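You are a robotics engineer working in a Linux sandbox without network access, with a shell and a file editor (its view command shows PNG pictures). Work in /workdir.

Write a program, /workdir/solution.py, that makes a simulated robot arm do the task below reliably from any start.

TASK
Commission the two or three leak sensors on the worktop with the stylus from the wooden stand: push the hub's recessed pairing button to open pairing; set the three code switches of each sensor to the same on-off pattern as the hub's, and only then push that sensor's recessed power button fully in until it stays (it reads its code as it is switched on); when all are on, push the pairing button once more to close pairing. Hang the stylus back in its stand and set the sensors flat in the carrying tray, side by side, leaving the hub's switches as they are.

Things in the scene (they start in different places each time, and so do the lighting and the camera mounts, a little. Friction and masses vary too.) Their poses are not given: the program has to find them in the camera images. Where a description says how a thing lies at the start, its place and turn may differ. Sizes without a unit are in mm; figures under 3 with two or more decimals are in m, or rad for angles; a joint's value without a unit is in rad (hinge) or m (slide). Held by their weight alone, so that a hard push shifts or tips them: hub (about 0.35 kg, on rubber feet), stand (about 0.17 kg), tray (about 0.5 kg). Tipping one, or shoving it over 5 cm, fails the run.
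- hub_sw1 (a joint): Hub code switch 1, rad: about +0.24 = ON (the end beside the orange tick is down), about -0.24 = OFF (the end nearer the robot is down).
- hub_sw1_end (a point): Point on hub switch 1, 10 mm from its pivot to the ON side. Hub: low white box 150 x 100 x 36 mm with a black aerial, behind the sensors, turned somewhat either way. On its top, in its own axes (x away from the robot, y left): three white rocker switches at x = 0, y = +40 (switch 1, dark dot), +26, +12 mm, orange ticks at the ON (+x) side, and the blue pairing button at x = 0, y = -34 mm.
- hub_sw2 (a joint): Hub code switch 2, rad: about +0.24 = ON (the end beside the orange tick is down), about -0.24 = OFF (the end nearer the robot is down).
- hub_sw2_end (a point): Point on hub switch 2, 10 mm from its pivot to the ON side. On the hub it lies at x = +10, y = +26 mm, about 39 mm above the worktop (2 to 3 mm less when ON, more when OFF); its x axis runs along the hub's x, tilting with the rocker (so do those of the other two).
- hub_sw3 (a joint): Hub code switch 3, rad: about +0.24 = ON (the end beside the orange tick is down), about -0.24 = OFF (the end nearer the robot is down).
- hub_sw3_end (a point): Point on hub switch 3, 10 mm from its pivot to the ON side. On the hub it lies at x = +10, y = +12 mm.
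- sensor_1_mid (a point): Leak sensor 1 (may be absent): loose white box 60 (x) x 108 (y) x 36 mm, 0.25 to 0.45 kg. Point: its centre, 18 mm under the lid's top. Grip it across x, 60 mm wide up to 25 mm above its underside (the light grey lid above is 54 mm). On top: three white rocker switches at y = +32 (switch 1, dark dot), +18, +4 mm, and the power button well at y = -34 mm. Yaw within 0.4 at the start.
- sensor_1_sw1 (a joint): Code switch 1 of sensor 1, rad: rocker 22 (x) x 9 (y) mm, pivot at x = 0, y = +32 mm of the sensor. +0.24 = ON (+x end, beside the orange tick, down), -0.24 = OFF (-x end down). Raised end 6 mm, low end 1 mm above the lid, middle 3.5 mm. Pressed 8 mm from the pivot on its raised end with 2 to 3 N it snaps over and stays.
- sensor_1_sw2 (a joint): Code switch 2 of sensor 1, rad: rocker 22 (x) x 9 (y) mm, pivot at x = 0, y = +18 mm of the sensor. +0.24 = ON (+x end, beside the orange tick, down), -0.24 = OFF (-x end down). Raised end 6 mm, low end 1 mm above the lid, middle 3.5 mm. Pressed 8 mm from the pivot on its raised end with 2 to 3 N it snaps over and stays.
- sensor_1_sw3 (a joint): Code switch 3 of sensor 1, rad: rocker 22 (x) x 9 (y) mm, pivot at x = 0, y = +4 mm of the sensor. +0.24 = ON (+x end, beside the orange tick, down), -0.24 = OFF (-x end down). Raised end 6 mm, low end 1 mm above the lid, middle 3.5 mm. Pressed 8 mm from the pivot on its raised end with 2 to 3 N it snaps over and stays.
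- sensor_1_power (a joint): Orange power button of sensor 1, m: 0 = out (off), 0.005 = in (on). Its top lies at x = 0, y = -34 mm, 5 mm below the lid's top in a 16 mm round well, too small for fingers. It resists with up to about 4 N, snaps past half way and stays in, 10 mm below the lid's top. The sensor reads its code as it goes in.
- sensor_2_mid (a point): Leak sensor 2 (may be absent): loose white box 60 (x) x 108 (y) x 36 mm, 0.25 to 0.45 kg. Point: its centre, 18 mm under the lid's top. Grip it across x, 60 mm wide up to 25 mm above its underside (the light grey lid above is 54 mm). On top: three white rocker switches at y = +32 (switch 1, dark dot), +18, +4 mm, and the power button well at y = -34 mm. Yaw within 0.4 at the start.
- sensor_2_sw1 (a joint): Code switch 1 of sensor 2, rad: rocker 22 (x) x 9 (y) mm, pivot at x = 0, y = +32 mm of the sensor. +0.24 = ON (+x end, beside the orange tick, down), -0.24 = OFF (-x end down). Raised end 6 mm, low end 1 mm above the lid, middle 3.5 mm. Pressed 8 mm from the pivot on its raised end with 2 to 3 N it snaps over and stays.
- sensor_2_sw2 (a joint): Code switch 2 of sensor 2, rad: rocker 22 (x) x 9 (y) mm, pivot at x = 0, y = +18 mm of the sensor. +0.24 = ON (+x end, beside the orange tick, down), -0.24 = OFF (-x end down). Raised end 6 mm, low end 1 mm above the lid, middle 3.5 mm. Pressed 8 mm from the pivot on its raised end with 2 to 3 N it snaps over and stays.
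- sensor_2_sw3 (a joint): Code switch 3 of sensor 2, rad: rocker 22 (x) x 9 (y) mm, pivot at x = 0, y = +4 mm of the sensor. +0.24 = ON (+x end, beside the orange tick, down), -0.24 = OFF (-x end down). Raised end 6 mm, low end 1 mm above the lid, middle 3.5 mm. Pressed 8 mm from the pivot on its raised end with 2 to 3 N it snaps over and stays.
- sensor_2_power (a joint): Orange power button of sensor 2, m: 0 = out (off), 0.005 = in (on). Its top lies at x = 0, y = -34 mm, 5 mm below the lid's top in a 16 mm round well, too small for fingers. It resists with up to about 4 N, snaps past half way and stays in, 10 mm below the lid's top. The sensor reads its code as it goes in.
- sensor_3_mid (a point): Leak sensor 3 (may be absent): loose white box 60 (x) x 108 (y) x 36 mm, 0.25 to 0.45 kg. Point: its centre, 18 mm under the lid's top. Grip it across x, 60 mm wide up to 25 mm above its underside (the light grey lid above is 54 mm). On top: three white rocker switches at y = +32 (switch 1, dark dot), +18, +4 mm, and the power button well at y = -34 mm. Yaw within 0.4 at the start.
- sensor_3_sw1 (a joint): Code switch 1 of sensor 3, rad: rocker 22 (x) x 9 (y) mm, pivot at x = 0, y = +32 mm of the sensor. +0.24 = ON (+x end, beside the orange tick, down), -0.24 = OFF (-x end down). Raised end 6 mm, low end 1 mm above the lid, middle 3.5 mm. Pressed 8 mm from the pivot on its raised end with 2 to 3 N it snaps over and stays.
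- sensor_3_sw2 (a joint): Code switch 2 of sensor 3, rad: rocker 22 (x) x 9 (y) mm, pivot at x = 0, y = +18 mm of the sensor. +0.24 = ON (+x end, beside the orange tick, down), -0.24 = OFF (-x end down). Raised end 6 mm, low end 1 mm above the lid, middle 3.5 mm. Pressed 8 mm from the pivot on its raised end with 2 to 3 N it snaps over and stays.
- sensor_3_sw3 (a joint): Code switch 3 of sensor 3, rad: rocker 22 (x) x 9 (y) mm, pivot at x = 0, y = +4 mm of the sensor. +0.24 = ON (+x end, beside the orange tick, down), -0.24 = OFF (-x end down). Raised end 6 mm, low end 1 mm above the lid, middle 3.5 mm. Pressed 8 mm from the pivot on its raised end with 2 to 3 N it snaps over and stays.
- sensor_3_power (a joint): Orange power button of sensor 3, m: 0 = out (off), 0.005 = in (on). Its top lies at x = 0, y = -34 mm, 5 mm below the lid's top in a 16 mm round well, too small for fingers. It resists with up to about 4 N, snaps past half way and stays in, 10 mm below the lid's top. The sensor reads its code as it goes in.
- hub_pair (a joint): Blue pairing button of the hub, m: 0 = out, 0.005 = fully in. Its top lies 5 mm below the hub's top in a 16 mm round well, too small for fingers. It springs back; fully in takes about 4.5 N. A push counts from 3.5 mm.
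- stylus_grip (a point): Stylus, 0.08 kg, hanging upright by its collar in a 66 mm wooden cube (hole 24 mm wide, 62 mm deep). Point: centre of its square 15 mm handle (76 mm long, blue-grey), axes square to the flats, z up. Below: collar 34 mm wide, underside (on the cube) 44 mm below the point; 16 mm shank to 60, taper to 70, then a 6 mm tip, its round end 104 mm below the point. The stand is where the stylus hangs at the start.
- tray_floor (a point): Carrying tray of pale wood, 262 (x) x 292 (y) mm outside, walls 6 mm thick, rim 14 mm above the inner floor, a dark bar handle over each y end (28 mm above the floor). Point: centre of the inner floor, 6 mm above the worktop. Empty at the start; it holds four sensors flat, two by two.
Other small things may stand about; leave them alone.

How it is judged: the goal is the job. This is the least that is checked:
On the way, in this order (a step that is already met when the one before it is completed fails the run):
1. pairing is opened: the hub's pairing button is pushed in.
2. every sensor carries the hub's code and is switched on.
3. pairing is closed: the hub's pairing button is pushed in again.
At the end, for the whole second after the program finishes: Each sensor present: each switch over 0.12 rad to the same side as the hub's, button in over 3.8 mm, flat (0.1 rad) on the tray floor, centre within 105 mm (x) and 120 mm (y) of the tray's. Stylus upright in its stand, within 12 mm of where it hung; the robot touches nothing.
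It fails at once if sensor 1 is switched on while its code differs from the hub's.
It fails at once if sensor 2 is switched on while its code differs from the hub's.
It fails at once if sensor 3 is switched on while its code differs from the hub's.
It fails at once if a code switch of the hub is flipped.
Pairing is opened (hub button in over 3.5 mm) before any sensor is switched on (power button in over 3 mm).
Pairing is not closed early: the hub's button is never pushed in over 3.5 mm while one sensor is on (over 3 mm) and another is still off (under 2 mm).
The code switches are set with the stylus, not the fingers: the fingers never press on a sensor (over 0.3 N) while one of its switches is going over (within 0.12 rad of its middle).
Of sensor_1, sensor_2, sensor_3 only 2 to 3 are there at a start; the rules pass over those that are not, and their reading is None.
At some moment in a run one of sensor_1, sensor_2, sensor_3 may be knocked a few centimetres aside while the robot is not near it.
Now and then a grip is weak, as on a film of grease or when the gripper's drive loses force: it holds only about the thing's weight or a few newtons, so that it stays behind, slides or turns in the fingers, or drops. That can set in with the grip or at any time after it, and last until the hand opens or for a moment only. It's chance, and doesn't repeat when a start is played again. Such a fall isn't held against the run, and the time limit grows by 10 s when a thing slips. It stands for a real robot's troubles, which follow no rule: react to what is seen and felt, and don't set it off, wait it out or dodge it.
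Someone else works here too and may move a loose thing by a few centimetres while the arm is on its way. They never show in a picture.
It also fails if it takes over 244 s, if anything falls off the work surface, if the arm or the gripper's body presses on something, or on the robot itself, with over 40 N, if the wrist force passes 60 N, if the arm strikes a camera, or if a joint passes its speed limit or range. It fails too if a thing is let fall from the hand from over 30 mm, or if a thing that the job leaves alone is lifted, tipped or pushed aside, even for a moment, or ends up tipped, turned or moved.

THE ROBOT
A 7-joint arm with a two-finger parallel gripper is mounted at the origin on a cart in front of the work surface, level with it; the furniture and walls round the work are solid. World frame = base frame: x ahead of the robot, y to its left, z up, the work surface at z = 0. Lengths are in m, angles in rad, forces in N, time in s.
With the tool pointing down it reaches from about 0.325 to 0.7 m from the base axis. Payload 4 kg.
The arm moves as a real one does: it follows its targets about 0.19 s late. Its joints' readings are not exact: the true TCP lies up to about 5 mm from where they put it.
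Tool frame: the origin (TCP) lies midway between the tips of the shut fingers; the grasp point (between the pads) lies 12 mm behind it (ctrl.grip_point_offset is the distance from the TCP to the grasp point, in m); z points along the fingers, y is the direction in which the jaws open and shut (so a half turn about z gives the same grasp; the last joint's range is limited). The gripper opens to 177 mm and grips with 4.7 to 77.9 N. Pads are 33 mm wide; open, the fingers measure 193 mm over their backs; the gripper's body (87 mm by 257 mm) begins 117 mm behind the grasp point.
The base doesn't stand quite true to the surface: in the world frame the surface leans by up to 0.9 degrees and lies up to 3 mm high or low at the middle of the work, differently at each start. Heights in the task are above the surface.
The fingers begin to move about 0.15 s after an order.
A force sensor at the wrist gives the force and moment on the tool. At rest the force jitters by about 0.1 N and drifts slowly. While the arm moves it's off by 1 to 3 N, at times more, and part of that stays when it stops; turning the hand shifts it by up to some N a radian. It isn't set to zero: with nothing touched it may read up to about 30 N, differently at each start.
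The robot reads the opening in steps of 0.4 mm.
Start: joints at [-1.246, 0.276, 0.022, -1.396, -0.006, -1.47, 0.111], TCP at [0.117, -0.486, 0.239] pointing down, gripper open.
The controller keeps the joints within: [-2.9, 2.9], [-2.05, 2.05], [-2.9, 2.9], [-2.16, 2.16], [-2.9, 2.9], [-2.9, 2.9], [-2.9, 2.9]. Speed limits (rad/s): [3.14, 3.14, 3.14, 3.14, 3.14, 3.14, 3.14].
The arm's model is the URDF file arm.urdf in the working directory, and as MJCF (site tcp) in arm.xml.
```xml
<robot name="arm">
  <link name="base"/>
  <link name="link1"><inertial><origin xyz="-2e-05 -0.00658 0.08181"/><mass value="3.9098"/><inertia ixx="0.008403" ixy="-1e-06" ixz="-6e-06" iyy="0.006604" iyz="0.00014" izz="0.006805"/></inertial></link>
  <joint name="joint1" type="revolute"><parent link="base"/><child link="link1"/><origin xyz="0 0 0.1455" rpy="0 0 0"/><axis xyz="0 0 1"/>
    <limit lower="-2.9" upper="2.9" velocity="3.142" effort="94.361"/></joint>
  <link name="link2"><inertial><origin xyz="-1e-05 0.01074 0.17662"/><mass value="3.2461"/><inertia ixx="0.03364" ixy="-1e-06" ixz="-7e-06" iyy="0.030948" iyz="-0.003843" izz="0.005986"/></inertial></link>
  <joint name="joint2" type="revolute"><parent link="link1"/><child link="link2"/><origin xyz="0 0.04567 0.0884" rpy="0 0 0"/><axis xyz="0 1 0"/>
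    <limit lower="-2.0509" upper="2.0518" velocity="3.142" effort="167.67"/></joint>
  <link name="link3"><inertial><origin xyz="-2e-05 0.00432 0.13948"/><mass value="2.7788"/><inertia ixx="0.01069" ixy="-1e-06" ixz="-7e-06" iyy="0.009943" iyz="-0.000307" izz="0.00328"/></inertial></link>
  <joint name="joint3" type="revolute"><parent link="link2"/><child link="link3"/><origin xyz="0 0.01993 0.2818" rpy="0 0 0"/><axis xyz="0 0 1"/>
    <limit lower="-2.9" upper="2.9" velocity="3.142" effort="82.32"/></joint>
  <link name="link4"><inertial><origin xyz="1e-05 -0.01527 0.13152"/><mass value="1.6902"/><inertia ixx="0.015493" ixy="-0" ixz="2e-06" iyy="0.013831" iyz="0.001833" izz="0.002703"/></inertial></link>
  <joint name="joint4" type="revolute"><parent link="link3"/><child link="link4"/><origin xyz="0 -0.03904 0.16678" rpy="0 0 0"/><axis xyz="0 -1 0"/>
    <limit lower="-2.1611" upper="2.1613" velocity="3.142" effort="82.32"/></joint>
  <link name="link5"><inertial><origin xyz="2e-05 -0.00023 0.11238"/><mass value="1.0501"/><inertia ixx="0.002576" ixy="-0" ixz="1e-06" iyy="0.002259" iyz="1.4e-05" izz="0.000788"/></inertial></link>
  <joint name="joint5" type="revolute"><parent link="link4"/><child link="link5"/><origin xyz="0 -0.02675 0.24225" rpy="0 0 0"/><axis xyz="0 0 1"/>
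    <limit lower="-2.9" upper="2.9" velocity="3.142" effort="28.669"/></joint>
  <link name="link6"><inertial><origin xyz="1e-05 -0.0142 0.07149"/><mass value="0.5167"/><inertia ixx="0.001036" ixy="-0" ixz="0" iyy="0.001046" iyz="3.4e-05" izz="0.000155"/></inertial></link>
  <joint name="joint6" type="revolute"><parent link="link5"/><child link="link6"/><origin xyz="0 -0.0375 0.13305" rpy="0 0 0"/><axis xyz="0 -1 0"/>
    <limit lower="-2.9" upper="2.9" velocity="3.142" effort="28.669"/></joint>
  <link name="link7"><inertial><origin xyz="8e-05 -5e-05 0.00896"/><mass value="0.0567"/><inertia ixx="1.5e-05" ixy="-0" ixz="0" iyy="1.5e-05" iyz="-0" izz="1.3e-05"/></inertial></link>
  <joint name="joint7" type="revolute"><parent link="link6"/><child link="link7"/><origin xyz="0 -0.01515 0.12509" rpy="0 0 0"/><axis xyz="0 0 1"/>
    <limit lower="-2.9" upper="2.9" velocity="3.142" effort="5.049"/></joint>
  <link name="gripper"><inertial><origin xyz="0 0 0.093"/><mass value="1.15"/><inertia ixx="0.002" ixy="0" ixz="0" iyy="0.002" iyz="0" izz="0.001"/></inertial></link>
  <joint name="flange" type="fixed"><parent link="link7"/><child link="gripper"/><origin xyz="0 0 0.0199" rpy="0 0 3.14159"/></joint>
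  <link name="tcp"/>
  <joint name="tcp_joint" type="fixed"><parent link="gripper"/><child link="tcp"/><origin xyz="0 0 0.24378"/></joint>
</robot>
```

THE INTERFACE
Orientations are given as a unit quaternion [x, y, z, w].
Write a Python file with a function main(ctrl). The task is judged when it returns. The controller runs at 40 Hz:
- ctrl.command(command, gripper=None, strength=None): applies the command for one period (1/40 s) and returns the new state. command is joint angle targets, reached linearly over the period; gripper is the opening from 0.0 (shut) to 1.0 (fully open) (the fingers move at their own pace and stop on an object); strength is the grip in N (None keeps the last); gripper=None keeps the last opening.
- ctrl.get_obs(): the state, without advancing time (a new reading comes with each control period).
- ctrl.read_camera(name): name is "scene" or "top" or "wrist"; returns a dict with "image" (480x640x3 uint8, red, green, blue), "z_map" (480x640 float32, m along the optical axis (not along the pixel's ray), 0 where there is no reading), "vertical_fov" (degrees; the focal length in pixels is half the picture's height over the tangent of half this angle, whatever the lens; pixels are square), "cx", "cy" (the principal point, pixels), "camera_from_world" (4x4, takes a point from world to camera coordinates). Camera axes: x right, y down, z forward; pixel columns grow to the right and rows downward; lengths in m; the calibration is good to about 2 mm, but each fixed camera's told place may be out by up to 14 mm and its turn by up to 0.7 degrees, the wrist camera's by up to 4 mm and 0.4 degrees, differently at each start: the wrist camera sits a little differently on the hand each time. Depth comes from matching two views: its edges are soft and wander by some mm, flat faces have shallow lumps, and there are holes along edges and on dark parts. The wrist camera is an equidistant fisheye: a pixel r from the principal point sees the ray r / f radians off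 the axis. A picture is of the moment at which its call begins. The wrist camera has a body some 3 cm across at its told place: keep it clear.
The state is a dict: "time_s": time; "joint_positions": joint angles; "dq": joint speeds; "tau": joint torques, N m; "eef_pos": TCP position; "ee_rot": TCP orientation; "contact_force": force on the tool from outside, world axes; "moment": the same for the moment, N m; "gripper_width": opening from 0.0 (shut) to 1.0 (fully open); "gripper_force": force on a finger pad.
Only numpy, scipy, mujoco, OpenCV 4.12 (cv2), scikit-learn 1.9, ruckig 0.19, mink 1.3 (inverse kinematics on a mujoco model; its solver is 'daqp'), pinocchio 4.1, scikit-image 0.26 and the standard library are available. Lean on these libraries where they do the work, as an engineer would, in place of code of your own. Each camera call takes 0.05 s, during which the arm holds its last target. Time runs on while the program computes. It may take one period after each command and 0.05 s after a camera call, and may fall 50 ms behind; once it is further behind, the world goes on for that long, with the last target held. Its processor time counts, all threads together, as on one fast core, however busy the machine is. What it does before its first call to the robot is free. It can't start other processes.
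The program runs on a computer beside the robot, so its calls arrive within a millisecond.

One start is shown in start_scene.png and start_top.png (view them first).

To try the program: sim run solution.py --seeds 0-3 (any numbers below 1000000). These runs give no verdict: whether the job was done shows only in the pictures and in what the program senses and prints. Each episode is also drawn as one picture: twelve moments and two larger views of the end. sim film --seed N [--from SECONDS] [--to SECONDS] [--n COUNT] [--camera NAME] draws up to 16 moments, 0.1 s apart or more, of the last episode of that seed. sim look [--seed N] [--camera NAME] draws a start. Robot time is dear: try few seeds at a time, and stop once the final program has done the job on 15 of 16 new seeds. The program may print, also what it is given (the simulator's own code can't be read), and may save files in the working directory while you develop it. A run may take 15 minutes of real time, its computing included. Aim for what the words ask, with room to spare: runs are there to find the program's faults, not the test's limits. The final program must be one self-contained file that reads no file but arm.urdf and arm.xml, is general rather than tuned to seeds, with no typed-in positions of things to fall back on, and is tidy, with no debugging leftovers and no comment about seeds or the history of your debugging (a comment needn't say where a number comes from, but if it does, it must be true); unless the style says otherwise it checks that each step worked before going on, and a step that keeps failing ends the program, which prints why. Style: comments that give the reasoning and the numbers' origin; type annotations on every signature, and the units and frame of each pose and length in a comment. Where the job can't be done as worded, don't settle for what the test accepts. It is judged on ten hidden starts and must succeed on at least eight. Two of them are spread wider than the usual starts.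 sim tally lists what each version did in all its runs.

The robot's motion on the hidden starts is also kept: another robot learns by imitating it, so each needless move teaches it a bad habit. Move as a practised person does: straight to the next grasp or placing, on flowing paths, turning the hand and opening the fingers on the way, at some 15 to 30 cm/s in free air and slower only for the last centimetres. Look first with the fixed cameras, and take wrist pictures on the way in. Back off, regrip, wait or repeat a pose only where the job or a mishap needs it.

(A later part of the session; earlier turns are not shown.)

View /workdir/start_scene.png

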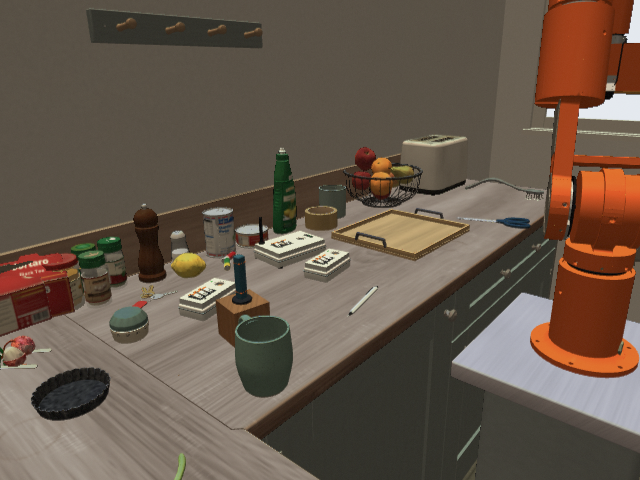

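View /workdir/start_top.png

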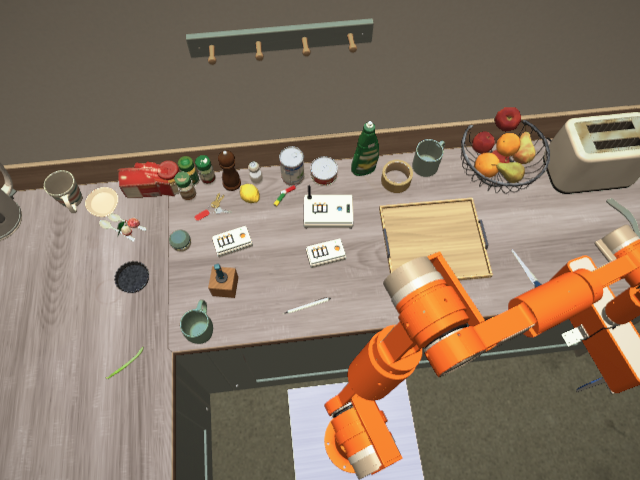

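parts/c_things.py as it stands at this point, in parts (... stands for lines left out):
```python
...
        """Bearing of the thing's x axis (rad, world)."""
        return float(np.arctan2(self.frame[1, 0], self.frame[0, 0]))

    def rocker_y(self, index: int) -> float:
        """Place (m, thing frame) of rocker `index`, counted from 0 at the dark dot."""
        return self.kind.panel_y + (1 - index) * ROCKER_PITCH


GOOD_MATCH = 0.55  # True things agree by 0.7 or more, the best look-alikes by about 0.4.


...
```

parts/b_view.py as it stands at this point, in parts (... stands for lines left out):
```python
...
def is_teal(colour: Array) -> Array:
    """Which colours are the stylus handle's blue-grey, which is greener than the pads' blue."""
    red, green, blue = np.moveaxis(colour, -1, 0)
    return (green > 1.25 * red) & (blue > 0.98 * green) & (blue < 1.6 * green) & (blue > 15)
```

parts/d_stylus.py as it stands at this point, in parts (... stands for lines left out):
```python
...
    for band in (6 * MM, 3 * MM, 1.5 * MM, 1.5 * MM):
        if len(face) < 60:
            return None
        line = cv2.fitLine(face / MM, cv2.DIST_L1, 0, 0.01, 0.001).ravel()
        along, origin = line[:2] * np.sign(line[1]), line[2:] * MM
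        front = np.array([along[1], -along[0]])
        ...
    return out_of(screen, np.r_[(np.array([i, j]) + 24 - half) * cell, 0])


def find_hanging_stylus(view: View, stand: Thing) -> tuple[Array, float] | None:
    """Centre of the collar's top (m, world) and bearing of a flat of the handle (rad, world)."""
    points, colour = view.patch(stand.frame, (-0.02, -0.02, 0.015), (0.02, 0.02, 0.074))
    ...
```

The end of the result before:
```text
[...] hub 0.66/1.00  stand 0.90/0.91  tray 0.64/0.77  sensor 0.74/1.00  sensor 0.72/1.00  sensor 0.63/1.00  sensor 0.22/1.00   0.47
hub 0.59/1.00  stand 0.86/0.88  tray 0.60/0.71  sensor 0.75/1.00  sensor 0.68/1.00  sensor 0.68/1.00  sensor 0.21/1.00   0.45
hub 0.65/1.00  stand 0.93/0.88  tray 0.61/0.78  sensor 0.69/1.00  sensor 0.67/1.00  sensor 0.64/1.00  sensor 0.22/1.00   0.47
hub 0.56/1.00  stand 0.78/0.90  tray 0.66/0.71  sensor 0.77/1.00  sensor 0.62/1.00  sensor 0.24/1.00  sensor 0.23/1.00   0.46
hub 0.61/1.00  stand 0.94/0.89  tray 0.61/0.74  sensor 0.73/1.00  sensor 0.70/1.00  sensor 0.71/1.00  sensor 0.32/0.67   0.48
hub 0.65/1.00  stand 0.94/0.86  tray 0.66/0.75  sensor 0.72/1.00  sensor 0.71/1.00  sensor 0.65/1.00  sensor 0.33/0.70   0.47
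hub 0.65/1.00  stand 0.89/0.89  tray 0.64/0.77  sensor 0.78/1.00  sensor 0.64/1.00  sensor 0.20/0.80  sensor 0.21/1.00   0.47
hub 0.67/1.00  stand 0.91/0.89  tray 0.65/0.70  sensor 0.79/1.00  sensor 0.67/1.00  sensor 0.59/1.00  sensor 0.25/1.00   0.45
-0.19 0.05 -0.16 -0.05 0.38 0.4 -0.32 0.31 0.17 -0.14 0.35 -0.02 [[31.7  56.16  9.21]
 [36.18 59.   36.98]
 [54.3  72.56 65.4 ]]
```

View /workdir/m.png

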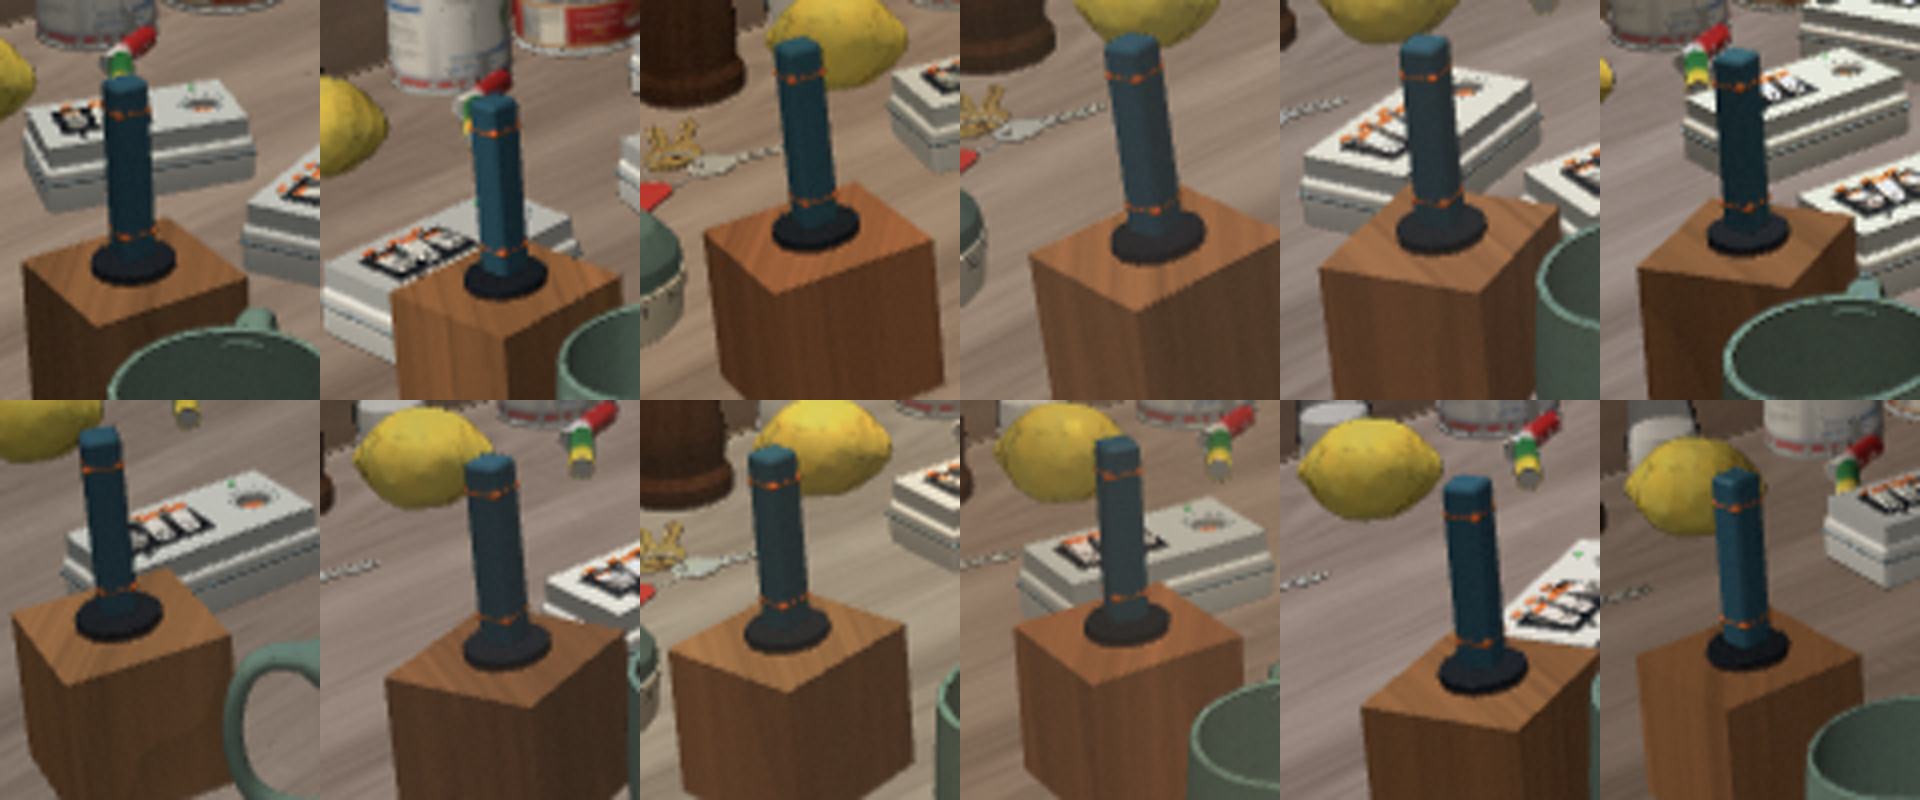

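```bash
cd /workdir; python - <<'E'
s=open('parts/c_things.py').read()
s=s.replace("GOOD_MATCH = 0.55  # True things agree by 0.7 or more, the best look-alikes by about 0.4.","GOOD_MATCH = 0.45  # In top pictures true things agreed by 0.55 or more, look-alikes by 0.35 at most.")
s=s.replace('''    def rocker_y(self''','''    @property
    def code(self) -> Array:
        """For rockers 1 to 3: +1 for ON, -1 for OFF, 0 if not yet read; 1.5 mm is half a true reading."""
        return np.sign(self.evidence) * (np.abs(self.evidence) > 1.5 * MM)

    def rocker_y(self''')
open('parts/c_things.py','w').write(s)
s=open('parts/b_view.py').read()
s=s.replace("(green > 1.25 * red) & (blue > 0.98 * green)","(green > 1.12 * red) & (blue > 0.98 * green)")
open('parts/b_view.py','w').write(s)
s=open('parts/d_stylus.py').read()
s=s[:s.index('def find_hanging_stylus')]+'''def find_hanging_stylus(view: View, stand: Thing) -> Array | None:
    """Centre of the collar's top (m, world), from the handle's top face; None if the stand is empty."""
    cell, half = 0.5 * MM, np.array([36, 36])
    top = stand.frame @ make_frame(np.eye(3), UP * (COLLAR_THICKNESS + HANDLE_LENGTH))
    colour, height = view.flatten(top, half, cell)
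    face = is_teal(colour) & (np.abs(height) < 4 * MM)
    if face.sum() * cell ** 2 < 0.3 * HANDLE_WIDTH ** 2:
        return None
    return out_of(top, np.r_[(np.argwhere(face).mean(axis=0) - half) * cell, -HANDLE_LENGTH])


'''
s=s.replace("line = cv2.fitLine(face / MM,","line = cv2.fitLine(face[::1 + len(face) // 300] / MM,")
open('parts/d_stylus.py','w').write(s)
E
cat > parts/e_arm.py <<'E'
# ---------------------------------------------------------------------------------------------------
# Moving the arm
# ---------------------------------------------------------------------------------------------------
PERIOD = 1 / 40
LAG = 0.19  # s by which the arm follows its targets
FREE_SPEED = 0.27  # m/s
ACCELERATION, JERK = 0.7, 5.0  # m/s^2 and m/s^3: gentle enough to leave the force reading usable
POSE_SCALE = np.array([1, 1, 1, 0.2, 0.35, 0.35])  # m of stroke that a unit of each pose entry counts as
DOWN = np.diag([1.0, -1.0, -1.0])
ARM_MODEL = mujoco.MjModel.from_xml_path(str(Path(__file__).with_name("arm.xml")))


def tool_frame(pose: Array) -> Array:
    """The tool's frame at a hand pose."""
    return make_frame(Rotation.from_euler("ZYX", pose[3:]).as_matrix() @ DOWN, pose[:3])


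def hand_pose(frame: Array) -> Array:
    """The hand pose of a tool frame. Its heading is the one nearest to straight outwards, where the last
    joint is in the middle of its range, so that going linearly between two poses never winds it up."""
    heading, lean, roll = Rotation.from_matrix(frame[:3, :3] @ DOWN).as_euler("ZYX")
    outwards = np.arctan2(frame[1, 3], frame[0, 3])
    return np.r_[frame[:3, 3], outwards + (heading - outwards + np.pi) % (2 * np.pi) - np.pi, lean, roll]


def pose_with(point: Array, place: Array, heading: float, lean: float) -> Array:
    """Hand pose that puts `point` (m, tool frame) at `place` (m, world); angles in rad."""
    rotation = tool_frame(np.array([0, 0, 0, heading, lean, 0]))[:3, :3]
    return hand_pose(make_frame(rotation, place - rotation @ point))


def raised(pose: Array, height: float) -> Array:
    """The hand pose `height` (m) straight above `pose`."""
    return pose + np.r_[UP * height, 0, 0, 0]


class Stroke:
    """A smooth displacement of the hand from rest to rest. Strokes that overlap in time add up, which is
    how corners are rounded and how an aim is corrected without stopping."""

    def __init__(self, shift: Array, speed: float, bow: Array | None = None) -> None:
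        """`shift` is a change of hand pose, `speed` in m/s; `bow` (m, world) bends the path at its middle."""
        self.shift = shift
        self.bow = np.zeros(6) if bow is None else np.r_[bow, 0, 0, 0]
        self.length = max(float(np.hypot(np.linalg.norm(shift * POSE_SCALE), 3 * np.linalg.norm(self.bow))), 1e-5)
        self.start = 0.0  # s on the arm's clock
        wish = ruckig.InputParameter(1)
        wish.target_position, wish.max_velocity = [self.length], [speed]
        wish.max_acceleration, wish.max_jerk = [ACCELERATION], [JERK]
        self.profile = ruckig.Trajectory(1)
        ruckig.Ruckig(1).calculate(wish, self.profile)
        self.duration: float = self.profile.duration

    def done(self, age: float) -> Array:
        """Change of hand pose made after `age` (s)."""
        share = self.profile.at_time(min(max(age, 0.0), self.duration))[0][0] / self.length
        return share * self.shift + 4 * share * (1 - share) * self.bow

    def ages(self, count: int) -> tuple[Array, Array]:
        """`count` moments (s) through the stroke, and the change of hand pose at each."""
        ages = np.linspace(0, self.duration, count)
        return ages, np.array([self.done(age) for age in ages])


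class Kinematics:
    """Joint angles for hand poses, with the elbow kept in the arm's upright plane."""

    def __init__(self, joints: Array) -> None:
        self.configuration = mink.Configuration(ARM_MODEL, np.array(joints))
        self.reach = mink.FrameTask("tcp", "site", position_cost=1.0, orientation_cost=0.3, lm_damping=1.0)
        self.elbow = mink.PostureTask(ARM_MODEL, cost=np.array([0, 0, 1e-2, 0, 0, 0, 0]), gain=0.02)
        self.elbow.set_target(np.zeros(7))
        self.limits = [mink.ConfigurationLimit(ARM_MODEL, min_distance_from_limits=0.04)]

    def solve(self, pose: Array, rounds: int) -> Array:
        """Joint angles (rad) after `rounds` steps from the last solution towards `pose`."""
        self.reach.set_target(mink.SE3.from_matrix(tool_frame(pose)))
        for _ in range(rounds):
            rates = mink.solve_ik(self.configuration, [self.reach, self.elbow], 1.0, "daqp", 1e-8, limits=self.limits)
            self.configuration.integrate_inplace(rates, 1.0)
        return self.configuration.q


class Arm:
    """Plays strokes at the control rate, works the gripper and takes pictures."""

    def __init__(self, ctrl: Any) -> None:
        self.ctrl = ctrl
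        self.state: dict[str, Any] = ctrl.get_obs()
        self.joints = np.array(self.state["joint_positions"])  # last targets
        self.kinematics = Kinematics(self.joints)
        self.base = hand_pose(self.tool)  # hand pose on top of which the strokes are added
        self.strokes: list[Stroke] = []
        self.clock = 0.0
        self.opening, self.strength = FULL_OPENING, 20.0  # m and N, as ordered
        self.forces: deque[Array] = deque([self.state["contact_force"]], maxlen=16)
        self.idle_force = np.array(self.state["contact_force"])
        shot = ctrl.read_camera("wrist")
        told = np.linalg.inv(shot["camera_from_world"])
        self.told_mount = np.linalg.inv(self.tool) @ told  # camera in the tool frame
        self.mount = make_frame(np.eye(3), mount_error(View(shot, told, self.tool))) @ self.told_mount

    @property
    def tool(self) -> Array:
        """The tool's frame, as the joints read now."""
        return make_frame(Rotation.from_quat(self.state["ee_rot"]).as_matrix(), self.state["eef_pos"])

    @property
    def width(self) -> float:
        """Gap between the pads (m)."""
        return self.state["gripper_width"] * FULL_OPENING

    @property
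    def goal(self) -> Array:
        """Hand pose at which the strokes under way will end."""
        return self.base + sum(stroke.shift for stroke in self.strokes)

    @property
    def time_left(self) -> float:
        """Time (s) until the targets stop moving; the arm itself arrives `LAG` later."""
        return max((stroke.start + stroke.duration - self.clock for stroke in self.strokes), default=0.0)

    def target(self, clock: float) -> Array:
        """Hand pose ordered at `clock` (s)."""
        return self.base + sum(stroke.done(clock - stroke.start) for stroke in self.strokes)

    def add(self, stroke: Stroke, delay: float = 0.0) -> None:
        """Begin `stroke` after `delay` (s)."""
        stroke.start = self.clock + max(delay, 0.0)
        self.strokes.append(stroke)

    def go(self, pose: Array, speed: float, delay: float = 0.0) -> None:
        """Make `pose` the goal, by a stroke at `speed` (m/s) that begins after `delay` (s)."""
        self.add(Stroke(pose - self.goal, speed), delay)

    def halt(self) -> None:
        """Drop what is left of every stroke."""
        self.base, self.strokes = self.target(self.clock), []

    def tick(self, lead: float = 0.0) -> None:
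        """Run one control period, with the target taken `lead` (s) ahead."""
        self.clock += PERIOD
        step = self.kinematics.solve(self.target(self.clock + lead), 2) - self.joints
        self.joints = self.joints + step / max(1.0, np.abs(step).max() / (2.5 * PERIOD))  # 80 % of the limit
        self.state = self.ctrl.command(self.joints, self.opening / FULL_OPENING, self.strength)
        self.forces.append(self.state["contact_force"])
        for stroke in [stroke for stroke in self.strokes if stroke.start + stroke.duration <= self.clock]:
            self.strokes.remove(stroke)
            self.base = self.base + stroke.shift

    def follow(self, time_left: float = 0.0, until: Callable[[], bool] | None = None) -> bool:
        """Run until the strokes have only `time_left` (s) to go, or `until` holds; returns whether it did.
        A negative `time_left` waits that much longer, for the arm to catch up with its targets."""
        for _ in range(int(np.ceil((self.time_left - time_left) / PERIOD))):
            if until is not None and until():
                return True
            self.tick()
        return until is not None and until()

    def feeler(self) -> Callable[[], Array]:
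        """Zero the force sensor now; the function returned gives the force (N, world) that has come since."""
        zero = np.median(self.forces, axis=0)
        return lambda: np.median(list(self.forces)[-3:], axis=0) - zero  # The median drops single spikes.

    def can_reach(self, pose: Array) -> bool:
        """Whether the arm gets to `pose` with its elbow still bent and its last joint well inside its range."""
        trial, start = Kinematics(self.joints), self.target(self.clock)
        for share in np.linspace(0.2, 1, 5):
            trial.solve(start + share * (pose - start), 1)
        joints = trial.solve(pose, 4)
        missed = np.linalg.norm(trial.reach.compute_error(trial.configuration))
        return bool(missed < 2 * MM and joints[3] < -0.3 and abs(joints[6]) < 2.8)

    def look(self) -> View:
        """A wrist picture."""
        shot = self._shoot("wrist")
        tool = np.linalg.inv(self.told_mount @ shot["camera_from_world"])
        return View(shot, tool @ self.mount, tool)

    def look_from_top(self) -> View:
        """A picture from the top camera."""
        return level_top_view(self._shoot("top"))

    def _shoot(self, camera: str) -> dict[str, Any]:
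        """A camera call holds the target for two periods; leading it by one hides most of that in the lag."""
        if self.strokes:
            self.tick(lead=PERIOD)
            self.clock += 2 * PERIOD
        return self.ctrl.read_camera(camera)


E
cat > parts/f_terrain.py <<'E'
# ---------------------------------------------------------------------------------------------------
# Keeping clear: the hand's underside against a height map of the worktop
# ---------------------------------------------------------------------------------------------------
def lattice(low: Any, high: Any, step: float = 0.022) -> Array:
    """Points that fill the block from `low` to `high`, at most `step` apart (m)."""
    axes = [np.linspace(a, b, 1 + int(np.ceil((b - a) / step))) for a, b in zip(low, high)]
    return np.stack(np.meshgrid(*axes), axis=-1).reshape(-1, 3)


# Tool frame: the body's face towards the fingers, its two long sides, and the camera.
BODY = np.vstack([lattice((-0.0435, -0.1285, -0.1285), (0.0435, 0.1285, -0.1285)),
                  lattice((0.0435, -0.1285, -0.19), (0.0435, 0.1285, -0.15)),
                  lattice((-0.0435, -0.1285, -0.19), (-0.0435, 0.1285, -0.15)),
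                  lattice((0.05, 0.0, -0.205), (0.085, 0.035, -0.205))])
FINGER_HALF_WIDTH, FINGER_THICKNESS = 16.5 * MM, 8 * MM


def hand_shape(opening: float, load: Array | None = None) -> Array:
    """Points (m, tool frame) on the hand with the jaws `opening` (m) apart, and on its `load`."""
    back = opening / 2 + FINGER_THICKNESS
    fingers = lattice((-FINGER_HALF_WIDTH, back, -0.11), (FINGER_HALF_WIDTH, back, 0.0), 0.033)
    return np.vstack([BODY, fingers, fingers * (1, -1, 1), *([] if load is None else [load])])


class Terrain:
    """Heights over the worktop: clutter from the top camera, and the job's things where they were last seen."""

    CELL = 5 * MM
    CORNER = np.array([-0.1, -0.8])  # m, world
    SHAPE = (220, 320)
    SPREAD = 15 * MM  # everything is widened by this much
    HEADROOM = 10 * MM

    def __init__(self, view: View, things: list[Thing]) -> None:
        self.things = things
        points = view.cloud(np.eye(4))
        # The arm is the only tall thing within its reach; depth smears some pixels beyond its outline.
        arm = (points[..., 2] > 0.19) & (np.hypot(points[..., 0], points[..., 1]) < 0.72)
        beside_arm = cv2.dilate(np.uint8(arm), np.ones((13, 13), np.uint8)) > 0
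        points = points[~beside_arm & (points[..., 2] > 15 * MM) & (points[..., 0] > 0.25)]
        for thing in things:
            points = points[(np.abs(into(thing.frame, points)[:, :2]) > np.array(thing.kind.size) / 2 + 0.02).any(axis=1)]
        self.clutter = points  # m, world as the top camera has it
        self.offset = np.zeros(3)  # m from there to the world as the wrist camera has it
        self.stylus_in_stand = True

    def cells(self, points: Array) -> tuple[Array, Array]:
        """Row and column under `points` (m, world)."""
        index = np.clip(((points[..., :2] - self.CORNER) / self.CELL).astype(int), 0, np.array(self.SHAPE) - 1)
        return index[..., 0], index[..., 1]

    def heights(self, without: Iterable[Thing] = ()) -> Array:
        """The map (m, world), widened by `SPREAD`."""
        tops = [self.clutter + self.offset]
        for thing in set(self.things) - set(without):
            tops.append(out_of(thing.frame, self._skyline(thing.kind, self.stylus_in_stand)))
        points = np.vstack(tops)
        heights = np.zeros(self.SHAPE, np.float32)
        np.maximum.at(heights, self.cells(points), points[:, 2].astype(np.float32))
        width = 2 * round(self.SPREAD / self.CELL) + 1
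        return cv2.dilate(heights, cv2.getStructuringElement(cv2.MORPH_ELLIPSE, (width, width)))

    @staticmethod
    @cache
    def _skyline(kind: Kind, stylus_in_stand: bool) -> Array:
        """Points (m, thing frame) on whatever stands highest on a thing."""
        x, y = np.array(kind.size) / 2
        proud = 6 * MM if kind in (HUB, SENSOR) else 0.0  # rockers
        parts = [lattice((-x, -y, proud), (x, y, proud), 0.01)]
        if kind is HUB:  # The aerial, as measured in wrist pictures.
            parts.append(lattice((0.03, 0.053, 0.068), (0.042, 0.065, 0.068)))
        if kind is TRAY:
            parts += [lattice((-0.05, end, TRAY_HANDLE - TRAY_RIM), (0.05, end, TRAY_HANDLE - TRAY_RIM), 0.01)
                      for end in (-y, y)]
        if kind is STAND and stylus_in_stand:
            top = COLLAR_THICKNESS + HANDLE_LENGTH
            parts.append(lattice((-0.009, -0.009, top), (0.009, 0.009, top)))
        return np.vstack(parts)

    def shortfall(self, heights: Array, poses: Array, shape: Array) -> Array:
        """How much higher (m) each hand pose would have to be for `shape` (m, tool frame) to clear `heights`."""
        poses = np.atleast_2d(poses)
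        rotations = Rotation.from_euler("ZYX", poses[:, 3:]).as_matrix() @ DOWN
        points = shape @ rotations.transpose(0, 2, 1) + poses[:, None, :3]
        return (heights[self.cells(points)] + self.HEADROOM - points[..., 2]).max(axis=1)


E
cat > parts/g_job.py <<'E'
# ---------------------------------------------------------------------------------------------------
# The job
# ---------------------------------------------------------------------------------------------------
# Leaning the hand by this much (rad) about the upright stylus lets the camera see the tip past the collar.
STYLUS_LEAN = np.radians(20)
STYLUS_GRIP_HEIGHT = 26 * MM  # grasp point above the collar; the pads' lower corner stays 7 mm off it
STYLUS_OPENING = 50 * MM
# With the camera on the robot's right the hand starts nearly right, sees the rockers from the side, and
# leans towards the middle of the arm's reach.
CAMERA_RIGHT = -np.pi / 2
GRIP = 55.0  # N
HOVER = 22 * MM  # tip above a lid between presses: its image then clears the rocker just pressed
ROCKER_ARM = 7.5 * MM  # from the pivot; 3.5 mm are left to the rocker's end
ROCKER_HIGH, ROCKER_LOW = 3.5 * MM + 0.24 * ROCKER_ARM, 3.5 * MM - 0.24 * ROCKER_ARM
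CREEP = 0.014  # m/s; arm and contact yield about 4.5 N/mm, so the lag adds some 10 N to a force limit
GRASP_POINT = np.array([0.0, 0.0, -PAD_TO_TCP])  # tool frame
TRIES = 5


@dataclass
class Grasp:
    """A way to take a sensor."""

    tool: Array  # the tool's frame in the sensor's
    width: float  # m across the sensor
    opening: float  # m between the jaws on the way down and after letting go


class Job:
    """The steps of the task, each with its check."""

    def __init__(self, ctrl: Any) -> None:
        self.arm = Arm(ctrl)
        top = self.arm.look_from_top()
        yaws = np.linspace(-0.8, 0.8, 11)
        self.hub, self.stand, self.tray = (self.expect(top, kind, yaws) for kind in (HUB, STAND, TRAY))
        self.sensors: list[Thing] = []
        self.things = [self.hub, self.stand, self.tray]
        self.find_sensors(top)
        self.terrain = Terrain(top, self.things)
        self.hold: Hold | None = None
        self.handle_yaw: float | None = None  # rad, world: a flat of the handle, once the robot has hung it

    # -- Seeing ---------------------------------------------------------------------------------------

    @staticmethod
    def expect(top: View, kind: Kind, yaws: Array) -> Thing:
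        """A thing that is always there."""
        thing = search_worktop(top, kind, yaws, [])
        if thing is None:
            raise GiveUp(f"the top camera does not show the {kind.name}")
        return thing

    def find_sensors(self, top: View) -> None:
        """Add the sensors in a top picture that are not known yet."""
        while len(self.sensors) < 3:
            sensor = search_worktop(top, SENSOR, np.linspace(-0.8, 0.8, 11), [self.hub, *self.sensors])
            if sensor is None:
                return
            self.sensors.append(sensor)
            self.things.append(sensor)

    def see(self, view: View, thing: Thing, reach: float = 0.06) -> bool:
        """Update a thing's pose, and the rockers of a box, from a wrist picture."""
        if not sight(view, thing, [other for other in self.things if other is not thing], reach):
            return False
        if thing.kind in (HUB, SENSOR):
            readings = read_rockers(view, thing)
            thing.evidence = np.where(readings != 0, 0.5 * thing.evidence + readings, thing.evidence)
        return True

    def survey(self, view: View, things: Iterable[Thing]) -> None:
        """Update several things while the arm moves on, one in each control period."""
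        for thing in things:
            self.see(view, thing)
            self.arm.tick()

    def look(self) -> View:
        """A wrist picture, checked for the stylus if that is in the hand."""
        view = self.arm.look()
        if self.hold is not None:
            now = find_hold(view)
            if now is None or np.linalg.norm(now.tip - self.hold.tip) > 3 * MM:
                raise Mishap("the stylus has slipped")
            self.hold = Hold(0.8 * self.hold.tip + 0.2 * now.tip, self.hold.lean)
        return view

    # -- Moving ---------------------------------------------------------------------------------------

    def travel(self, goal: Array, shape: Array, rise: float = 0.0, without: Iterable[Thing] = ()) -> None:
        """Set off for the hand pose `goal` in one flowing arch over what lies between.

        `shape` (m, tool frame) must stay clear of all but `without`; the first `rise` (m) go straight up.
        """
        arm, start = self.arm, self.arm.goal
        heights = self.terrain.heights(without)
        across = min((Stroke((goal - start) * (1, 1, 0, 1, 1, 1), FREE_SPEED, bow) for bow in self.bows(start, goal)),
                     key=lambda stroke: stroke.length)
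        ages, path = across.ages(40)
        needed = start[2] + self.terrain.shortfall(heights, start + path, shape)
        moved, left = (np.linalg.norm((path - end) * POSE_SCALE, axis=1) > 2 * MM for end in (path[0], path[-1]))
        needed = np.maximum(needed, start[2] + rise if rise else -1.0)
        between = moved & left
        if not between.any() or needed[between].max() <= min(start[2], goal[2]):
            arm.add(Stroke(goal - start, FREE_SPEED, across.bow[:3]))
            return
        # Rising a little more than needed leaves room to round both corners.
        crest = max(needed[between].max() + 8 * MM, start[2], goal[2])
        up, down = (Stroke(np.r_[UP * height, 0, 0, 0], FREE_SPEED) for height in (crest - start[2], goal[2] - crest))
        up_ages, climb = up.ages(20)
        down_ages, fall = down.ages(20)
        high_enough = np.interp(needed - start[2], climb[:, 2], up_ages, left=0.0)
        set_off = max((high_enough - ages)[between].max(), 0.0)
        too_low = np.interp(crest - needed, -fall[:, 2], down_ages, right=np.inf)
        sink = max((set_off + ages - too_low)[between].max(), set_off + across.duration - down.duration, up.duration / 2)
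        arm.add(up)
        arm.add(across, set_off)
        arm.add(down, sink)

    @staticmethod
    def bows(start: Array, goal: Array) -> list[Array]:
        """Sideways bends (m, world) for a path between two hand poses: the arm swings about its base, so
        the path's middle is kept as far out as the nearer end."""
        middle = (start[:3] + goal[:3]) / 2 * (1, 1, 0)
        radius = min(np.linalg.norm(start[:2]), np.linalg.norm(goal[:2]), 0.5)
        return [middle * max(radius / np.linalg.norm(middle) - 1, 0.0)]

    def close_in(self, thing: Thing, aim: Callable[[View | None], Array]) -> None:
        """Finish a journey to the hand pose `aim` gives, correcting it by wrist pictures of `thing` on the way.

        Returns as the hand is arriving, so that the next stroke follows on without a stop.
        """
        arm = self.arm
        for time_left in (0.55, 0.1, 0.0, -LAG, -LAG):
            if time_left > 0.5 and arm.time_left < 0.8:
                continue
            arm.follow(time_left)
            view = self.look()
            if not self.see(view, thing):
                continue
            pose = aim(view)
            error = np.linalg.norm((pose - arm.goal) * POSE_SCALE)
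            arm.go(pose, 0.15)
            if time_left < 0.5 and error < 4 * MM:
                return
        raise Mishap(f"the {thing.kind.name} is not where it was")

    def grip(self, width: float) -> None:
        """Shut the jaws on something `width` (m) wide."""
        arm = self.arm
        arm.opening, arm.strength = 0.0, GRIP
        arm.follow(-1.2, until=lambda: arm.state["gripper_force"] > 0.8 * GRIP)
        arm.follow(-2 * PERIOD)
        if abs(arm.width - width) > 4 * MM or arm.state["gripper_force"] < 0.5 * GRIP:
            raise Mishap(f"the jaws stopped at {arm.width / MM:.0f} mm with {arm.state['gripper_force']:.0f} N")

    def let_go(self, opening: float) -> None:
        """Open the jaws to `opening` (m), and return once the pads are off."""
        arm, start = self.arm, self.arm.width
        arm.opening = opening
        arm.follow(-1.0, until=lambda: arm.width > min(start + 4 * MM, opening - 1 * MM))

    def lower(self, pose: Array, speed: float, limit: float) -> None:
        """Go down to a hand pose at `speed` (m/s), unless a force of `limit` (N) says something is in the way."""
        arm, felt = self.arm, self.arm.feeler()
        arm.go(pose, speed)
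        if arm.follow(-0.05, until=lambda: np.linalg.norm(felt()) > limit):
            arm.halt()
            raise Mishap("the hand met something on the way down")

    def touch_down(self, pose: Array, early: float, force: float) -> float:
        """Go down until an upward `force` (N) is felt about the hand pose `pose`, creeping from `early` (m)
        above it. Returns how far (m) above `pose` that was."""
        arm, felt = self.arm, self.arm.feeler()

        def above() -> float:
            return arm.state["eef_pos"][2] - pose[2]

        arm.go(raised(pose, early + 1 * MM), 0.12)
        arm.go(raised(pose, -6 * MM), CREEP, arm.time_left - 0.15)
        # Away from the expected height only a much larger force counts, as the reading wanders in motion.
        landed = arm.follow(-LAG, until=lambda: felt()[2] > force + (0 if above() < 3 * MM else 6))
        arm.halt()
        if not landed:
            raise Mishap("nothing was felt at the end of the way down")
        return above()

    # -- The stylus -----------------------------------------------------------------------------------

    def stylus_shape(self) -> Array:
        """Points (m, tool frame) on the hand with the stylus in it."""
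        collar = self.hold.tip - self.hold.axis * (COLLAR_TO_TIP - COLLAR_THICKNESS - TIP_RADIUS)
        rim = collar + COLLAR_RADIUS * np.array([[1, 0, 0], [-1, 0, 0], [0, 1, 0], [0, -1, 0]])
        return hand_shape(HANDLE_WIDTH, np.vstack([rim, self.hold.tip + self.hold.axis * TIP_RADIUS]))

    def tip_pose(self, thing: Thing, spot: Any, heading: float) -> Array:
        """Hand pose with the stylus upright and the end of its tip at `spot` (m, thing frame)."""
        return pose_with(self.hold.tip, out_of(thing.frame, spot) + UP * TIP_RADIUS, heading, self.hold.lean)

    def heading_for(self, thing: Thing, spot: Any) -> float:
        """A heading (rad) near the present one in which the tip gets to `spot` (m, thing frame) with the
        gripper's body clear of the tall things about."""
        present = float(np.clip(self.arm.goal[3], CAMERA_RIGHT - 0.45, CAMERA_RIGHT + 0.45))
        headings = present + np.radians([0, -15, 15, -30, 30, -45, 45, -60])
        poses = np.array([self.tip_pose(thing, spot, heading) for heading in headings])
        shortfalls = self.terrain.shortfall(self.terrain.heights(), poses, BODY)
        for index in np.argsort(np.maximum(shortfalls, 0), kind="stable"):
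            if self.arm.can_reach(raised(poses[index], 0.04)):
                return headings[index]
        raise GiveUp(f"the {thing.kind.name} is out of reach")

    def take_stylus(self, rise: float = 0.0, on_the_way: Callable[[], None] | None = None) -> None:
        """Take the stylus from its stand; the hand first goes `rise` (m) straight up."""
        arm, stand = self.arm, self.stand
        clearance = HANDLE_LENGTH - STYLUS_GRIP_HEIGHT + 0.035

        def aim(view: View | None) -> Array:
            collar = stand.place + UP * COLLAR_THICKNESS if view is None else find_hanging_stylus(view, stand)
            if collar is None:
                raise Mishap("the stylus is not in its stand")
            flat = stand.yaw if self.handle_yaw is None else self.handle_yaw
            # Of the four pairs of flats, the one that leaves the last joint room towards its limit.
            wish = CAMERA_RIGHT + 0.25
            heading = wish + (flat - wish + np.pi / 4) % (np.pi / 2) - np.pi / 4
            return raised(pose_with(GRASP_POINT, collar + UP * STYLUS_GRIP_HEIGHT, heading, STYLUS_LEAN), clearance)

        arm.opening = STYLUS_OPENING
        self.travel(aim(None), hand_shape(STYLUS_OPENING), rise)
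        if on_the_way is not None:
            on_the_way()
        self.close_in(stand, aim)
        self.lower(raised(arm.goal, -clearance), 0.13, 8.0)
        self.grip(HANDLE_WIDTH)
        self.hold = find_hold(arm.look())
        if self.hold is None:
            raise Mishap("the stylus is not between the pads")
        self.hold.lean = STYLUS_LEAN
        self.terrain.stylus_in_stand = False

    def hang_stylus(self) -> None:
        """Hang the stylus in its stand and let go."""
        arm, stand, hover = self.arm, self.stand, (0, 0, HOVER)
        heading = self.heading_for(stand, hover)
        self.travel(self.tip_pose(stand, hover, heading), self.stylus_shape())
        self.close_in(stand, lambda _: self.tip_pose(stand, hover, heading))
        seated = self.tip_pose(stand, (0, 0, COLLAR_THICKNESS - COLLAR_TO_TIP), heading)
        if self.touch_down(seated, 2 * MM, 1.5) > 6 * MM:
            raise Mishap("the stylus did not go into the hole")
        arm.go(raised(arm.goal, 1.5 * MM), 0.05)  # takes back what the lag pressed on
        self.let_go(STYLUS_OPENING)
        self.hold, self.handle_yaw, self.terrain.stylus_in_stand = None, heading, True

    def press(self, box: Thing, spot: Callable[[], tuple[float, float]], top: float, bottom: float, force: float) -> None:
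        """From a hover, push down at `spot` (m, thing frame) from height `top` to `bottom` (m) with `force` (N)."""
        arm = self.arm
        heading = arm.goal[3]
        short = self.touch_down(self.tip_pose(box, (*spot(), bottom), heading), top - bottom + 1 * MM, force)
        arm.go(self.tip_pose(box, (*spot(), HOVER + 6 * MM), heading), 0.15)
        print(f"  t={arm.state['time_s']:.1f} press {box.kind.name} {np.array(spot())/MM} short {short/MM:.1f}")
        arm.follow(0.0)
        self.see(self.look(), box)
        if short > 3 * MM:
            raise Mishap(f"the tip stopped {short / MM:.0f} mm short on the {box.kind.name}")

    def visit(self, box: Thing, spot: Callable[[], tuple[float, float]], rise: float = 0.0) -> None:
        """Bring the tip to hover over `spot` (m, thing frame), which may change with what is seen on the way."""
        heading = self.heading_for(box, (*spot(), BUTTON_IN))
        self.travel(self.tip_pose(box, (*spot(), HOVER), heading), self.stylus_shape(), rise)
        self.close_in(box, lambda _: self.tip_pose(box, (*spot(), HOVER), heading))

    def push_pairing_button(self, rise: float = 0.0) -> None:
        """Push the hub's button fully in: that takes 4.5 N."""
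        self.visit(self.hub, lambda: (0.0, BUTTON_Y), rise)
        self.press(self.hub, lambda: (0.0, BUTTON_Y), BUTTON_OUT, BUTTON_IN, 6.0)

    def commission(self, sensor: Thing) -> None:
        """Set a sensor's rockers like the hub's, see that they are, and only then switch it on."""
        def wrong() -> list[int]:
            return [index for index in range(3) if sensor.code[index] != self.hub.code[index]]

        def spot() -> tuple[float, float]:
            if not sensor.code.all():  # From over the first rocker's far side the stylus hides none of them.
                return 0.0, sensor.rocker_y(0) + 5 * MM
            if wrong():
                return ROCKER_ARM * self.hub.code[wrong()[0]], sensor.rocker_y(wrong()[0])
            return 0.0, BUTTON_Y

        for _ in range(3 + TRIES):
            self.visit(sensor, spot)
            if not sensor.code.all():
                continue
            if not wrong():
                self.press(sensor, spot, BUTTON_OUT, BUTTON_IN, 6.0)
                return
            place = spot()
            sensor.evidence[wrong()[0]] = 0.0
            self.press(sensor, lambda: place, ROCKER_HIGH, ROCKER_LOW, 4.5)
        raise GiveUp("a sensor's rockers cannot be set like the hub's")

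    # -- Sensors into the tray ------------------------------------------------------------------------

    def choose_grasp(self, sensor: Thing, view: View | None) -> Grasp:
        """The plainest grasp for which fingers and body have room; `view` shows what lies beside the sensor."""
        heights = self.terrain.heights([sensor])
        options = []
        for turn, cost in ((-90, 0.0), (90, 4.0), (0, 9.0)):
            for lean in (0, 10, 20, 30, -10, -20, -30):
                for shift in (0, -12, 12):
                    options.append((cost + abs(lean) / 10 + abs(shift) / 8 + 0.1 * (lean < 0), turn, lean, shift))
        grasps = []
        for _, turn, lean, shift in sorted(options):
            width = SENSOR.size[1] if turn == 0 else SENSOR_WIDTH
            lean = np.radians(lean)
            rotation = tool_frame(np.array([0, 0, 0, np.radians(turn), lean, 0]))[:3, :3]
            height = 7 * MM + FINGER_HALF_WIDTH * abs(np.sin(lean)) - BOX_HEIGHT
            origin = turned(np.radians(turn)) @ np.array([shift * MM - 10 * MM * np.tan(lean), 0, height])
            grasps.append(Grasp(make_frame(rotation, origin), width, width + 16 * MM))
        for grasp in grasps:
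            pose = hand_pose(sensor.frame @ grasp.tool)
            if self.terrain.shortfall(heights, pose, BODY)[0] <= 0 and self.arm.can_reach(raised(pose, 0.06)):
                return grasp
        raise GiveUp("there is no room to grip a sensor")

    def take_sensor(self, sensor: Thing, rise: float) -> Grasp:
        """Grip a sensor; the hand first goes `rise` (m) straight up."""
        arm, clearance = self.arm, 0.055
        grasp = self.choose_grasp(sensor, None)

        def aim(view: View | None) -> Array:
            return raised(hand_pose(sensor.frame @ grasp.tool), clearance)

        self.travel(aim(None), hand_shape(grasp.opening), rise)
        arm.follow(arm.time_left - 0.4)
        arm.opening = grasp.opening
        self.close_in(sensor, aim)
        self.lower(raised(arm.goal, -clearance), 0.12, 8.0)
        self.grip(grasp.width)
        return grasp

    def place_sensor(self, sensor: Thing, grasp: Grasp, slot: Array) -> None:
        """Carry the gripped sensor to `slot` (m, tray frame) and set it down."""
        arm, clearance = self.arm, 0.035
        load = np.linalg.inv(arm.tool) @ sensor.frame
        x, y = np.array(SENSOR.size) / 2
        shape = hand_shape(grasp.width, out_of(load, lattice((-x, -y, -BOX_HEIGHT), (x, y, -BOX_HEIGHT))))
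        lid = make_frame(np.eye(3), np.r_[slot, TRAY_FLOOR + BOX_HEIGHT - TRAY_RIM])

        def aim(view: View | None) -> Array:
            return raised(hand_pose(self.tray.frame @ lid @ np.linalg.inv(load)), clearance)

        self.travel(aim(None), shape, 0.012, [sensor])
        self.close_in(self.tray, aim)
        if abs(arm.width - grasp.width) > 10 * MM:
            raise Mishap("the sensor is lost")
        short = self.touch_down(raised(arm.goal, -clearance), 2 * MM, 3.0)
        print(f"  t={arm.state['time_s']:.1f} placed short {short/MM:.1f}")
        sensor.frame = arm.tool @ load
        arm.go(raised(arm.goal, 1.5 * MM), 0.05)
        self.let_go(grasp.opening)

    # -- The whole --------------------------------------------------------------------------------------

    def pass_over(self) -> None:
        """On the way to the stand, see the rest from close by, and tie the top camera's map to that."""
        arm = self.arm
        guesses = {thing: thing.place.copy() for thing in self.things}
        journey = arm.time_left
        for share in (0.62, 0.42, 0.27):
            arm.follow(share * journey)
            self.survey(self.look(), [thing for thing in self.things])
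        errors = [thing.place - guesses[thing] for thing in self.things if thing.seen_close]
        if errors:
            self.terrain.offset = np.median(errors, axis=0)

    def run(self) -> None:
        arm = self.arm
        self.take_stylus(on_the_way=self.pass_over)
        self.push_pairing_button(rise=COLLAR_TO_TIP)
        print("hub", self.hub.evidence / MM, [s.evidence / MM for s in self.sensors])
        todo = list(self.sensors)
        while todo:
            sensor = min(todo, key=lambda s: np.linalg.norm(s.place[:2] - arm.goal[:2]))
            self.commission(sensor)
            todo.remove(sensor)
        self.push_pairing_button()
        self.hang_stylus()
        slots = [np.array(slot) for slot in ((0.05, -0.062), (0.05, 0.062), (-0.05, 0.062))][-len(self.sensors):]
        rise = 0.07
        for sensor, slot in zip(sorted(self.sensors, key=lambda s: s.place[1]), slots):
            grasp = self.take_sensor(sensor, rise)
            self.place_sensor(sensor, grasp, slot)
            rise = 0.035
        arm.go(raised(arm.goal, 0.08), 0.2)
        arm.follow(-LAG)
        print("hub", self.hub.evidence / MM, [s.evidence / MM for s in self.sensors])


def main(ctrl: Any) -> None:
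    """Do the job, or print why it could not be done."""
    try:
        Job(ctrl).run()
    except GiveUp as reason:
        print(f"Stopped: {reason}")
E
cat > dev/rec_tail.py <<'E'

# ---- development recorder ----
import pickle as _pk, os as _os, traceback as _tb
np.set_printoptions(precision=2,suppress=True,linewidth=170)
_main=main
class _Rec:
    def __init__(s,c): s.c=c;s.log=[];s.pics=[];s.o=None
    def get_obs(s): s.o=s.c.get_obs();return s.o
    def command(s,q,g=None,st=None):
        s.o=s.c.command(q,g,st);s.log.append((np.array(q),g,s.o));return s.o
    def read_camera(s,n):
        c=s.c.read_camera(n);s.pics.append((n,c,s.o));return c
def main(ctrl):
    r=_Rec(ctrl)
    try: _main(r)
    except Exception: print(_tb.format_exc()[-900:])
    d=f'/workdir/data/r{time.time_ns()//10**6%10**9}';_os.makedirs(d);print('saved',d,len(r.pics),'end',r.o['time_s'])
    _pk.dump(r.log,open(d+'/log.pkl','wb'))
    for i,p in enumerate(r.pics): _pk.dump(p,open(f'{d}/{i:03d}.pkl','wb'))
E
cat > build.sh <<'E'
cd /workdir; cat parts/*.py > solution.py; cat solution.py dev/rec_tail.py > rec.py; cp solution.py dev/S.py; cp arm.xml dev/
E
sh build.sh; sim run rec.py --seeds 2
```

```text
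seed 2: ran (5.74 s, 0.34 s of it while the program computed)
  peaks (forces smoothed over 0.04 s; joint_speed as a share of its limit): {'wrist_N': 2.3, 'joint_speed': 0.2}; upsets: ['sensor_1 was moved 19 mm at 3.7 s']
  printed:
    Traceback (most recent call last):
      File "/workdir/rec.py", line 1214, in main
        try: _main(r)
             ~~~~~^^^
      File "/workdir/rec.py", line 1197, in main
        Job(ctrl).run()
        ~~~~~~~~~~~~~^^
      File "/workdir/rec.py", line 1173, in run
        self.take_stylus(on_the_way=self.pass_over)
        ~~~~~~~~~~~~~~~~^^^^^^^^^^^^^^^^^^^^^^^^^^^
      File "/workdir/rec.py", line 1027, in take_stylus
        self.close_in(stand, aim)
        ~~~~~~~~~~~~~^^^^^^^^^^^^
      File "/workdir/rec.py", line 937, in close_in
        pose = aim(view)
      File "/workdir/rec.py", line 1016, in aim
        raise Mishap("the stylus is not in its stand")
    program.Mishap: the stylus is not in its stand
    
    saved /workdir/data/r224659363 6 end 4.3917
seed 2 drawn, picture: /workdir/pics/film_15_2.png
1 run
```

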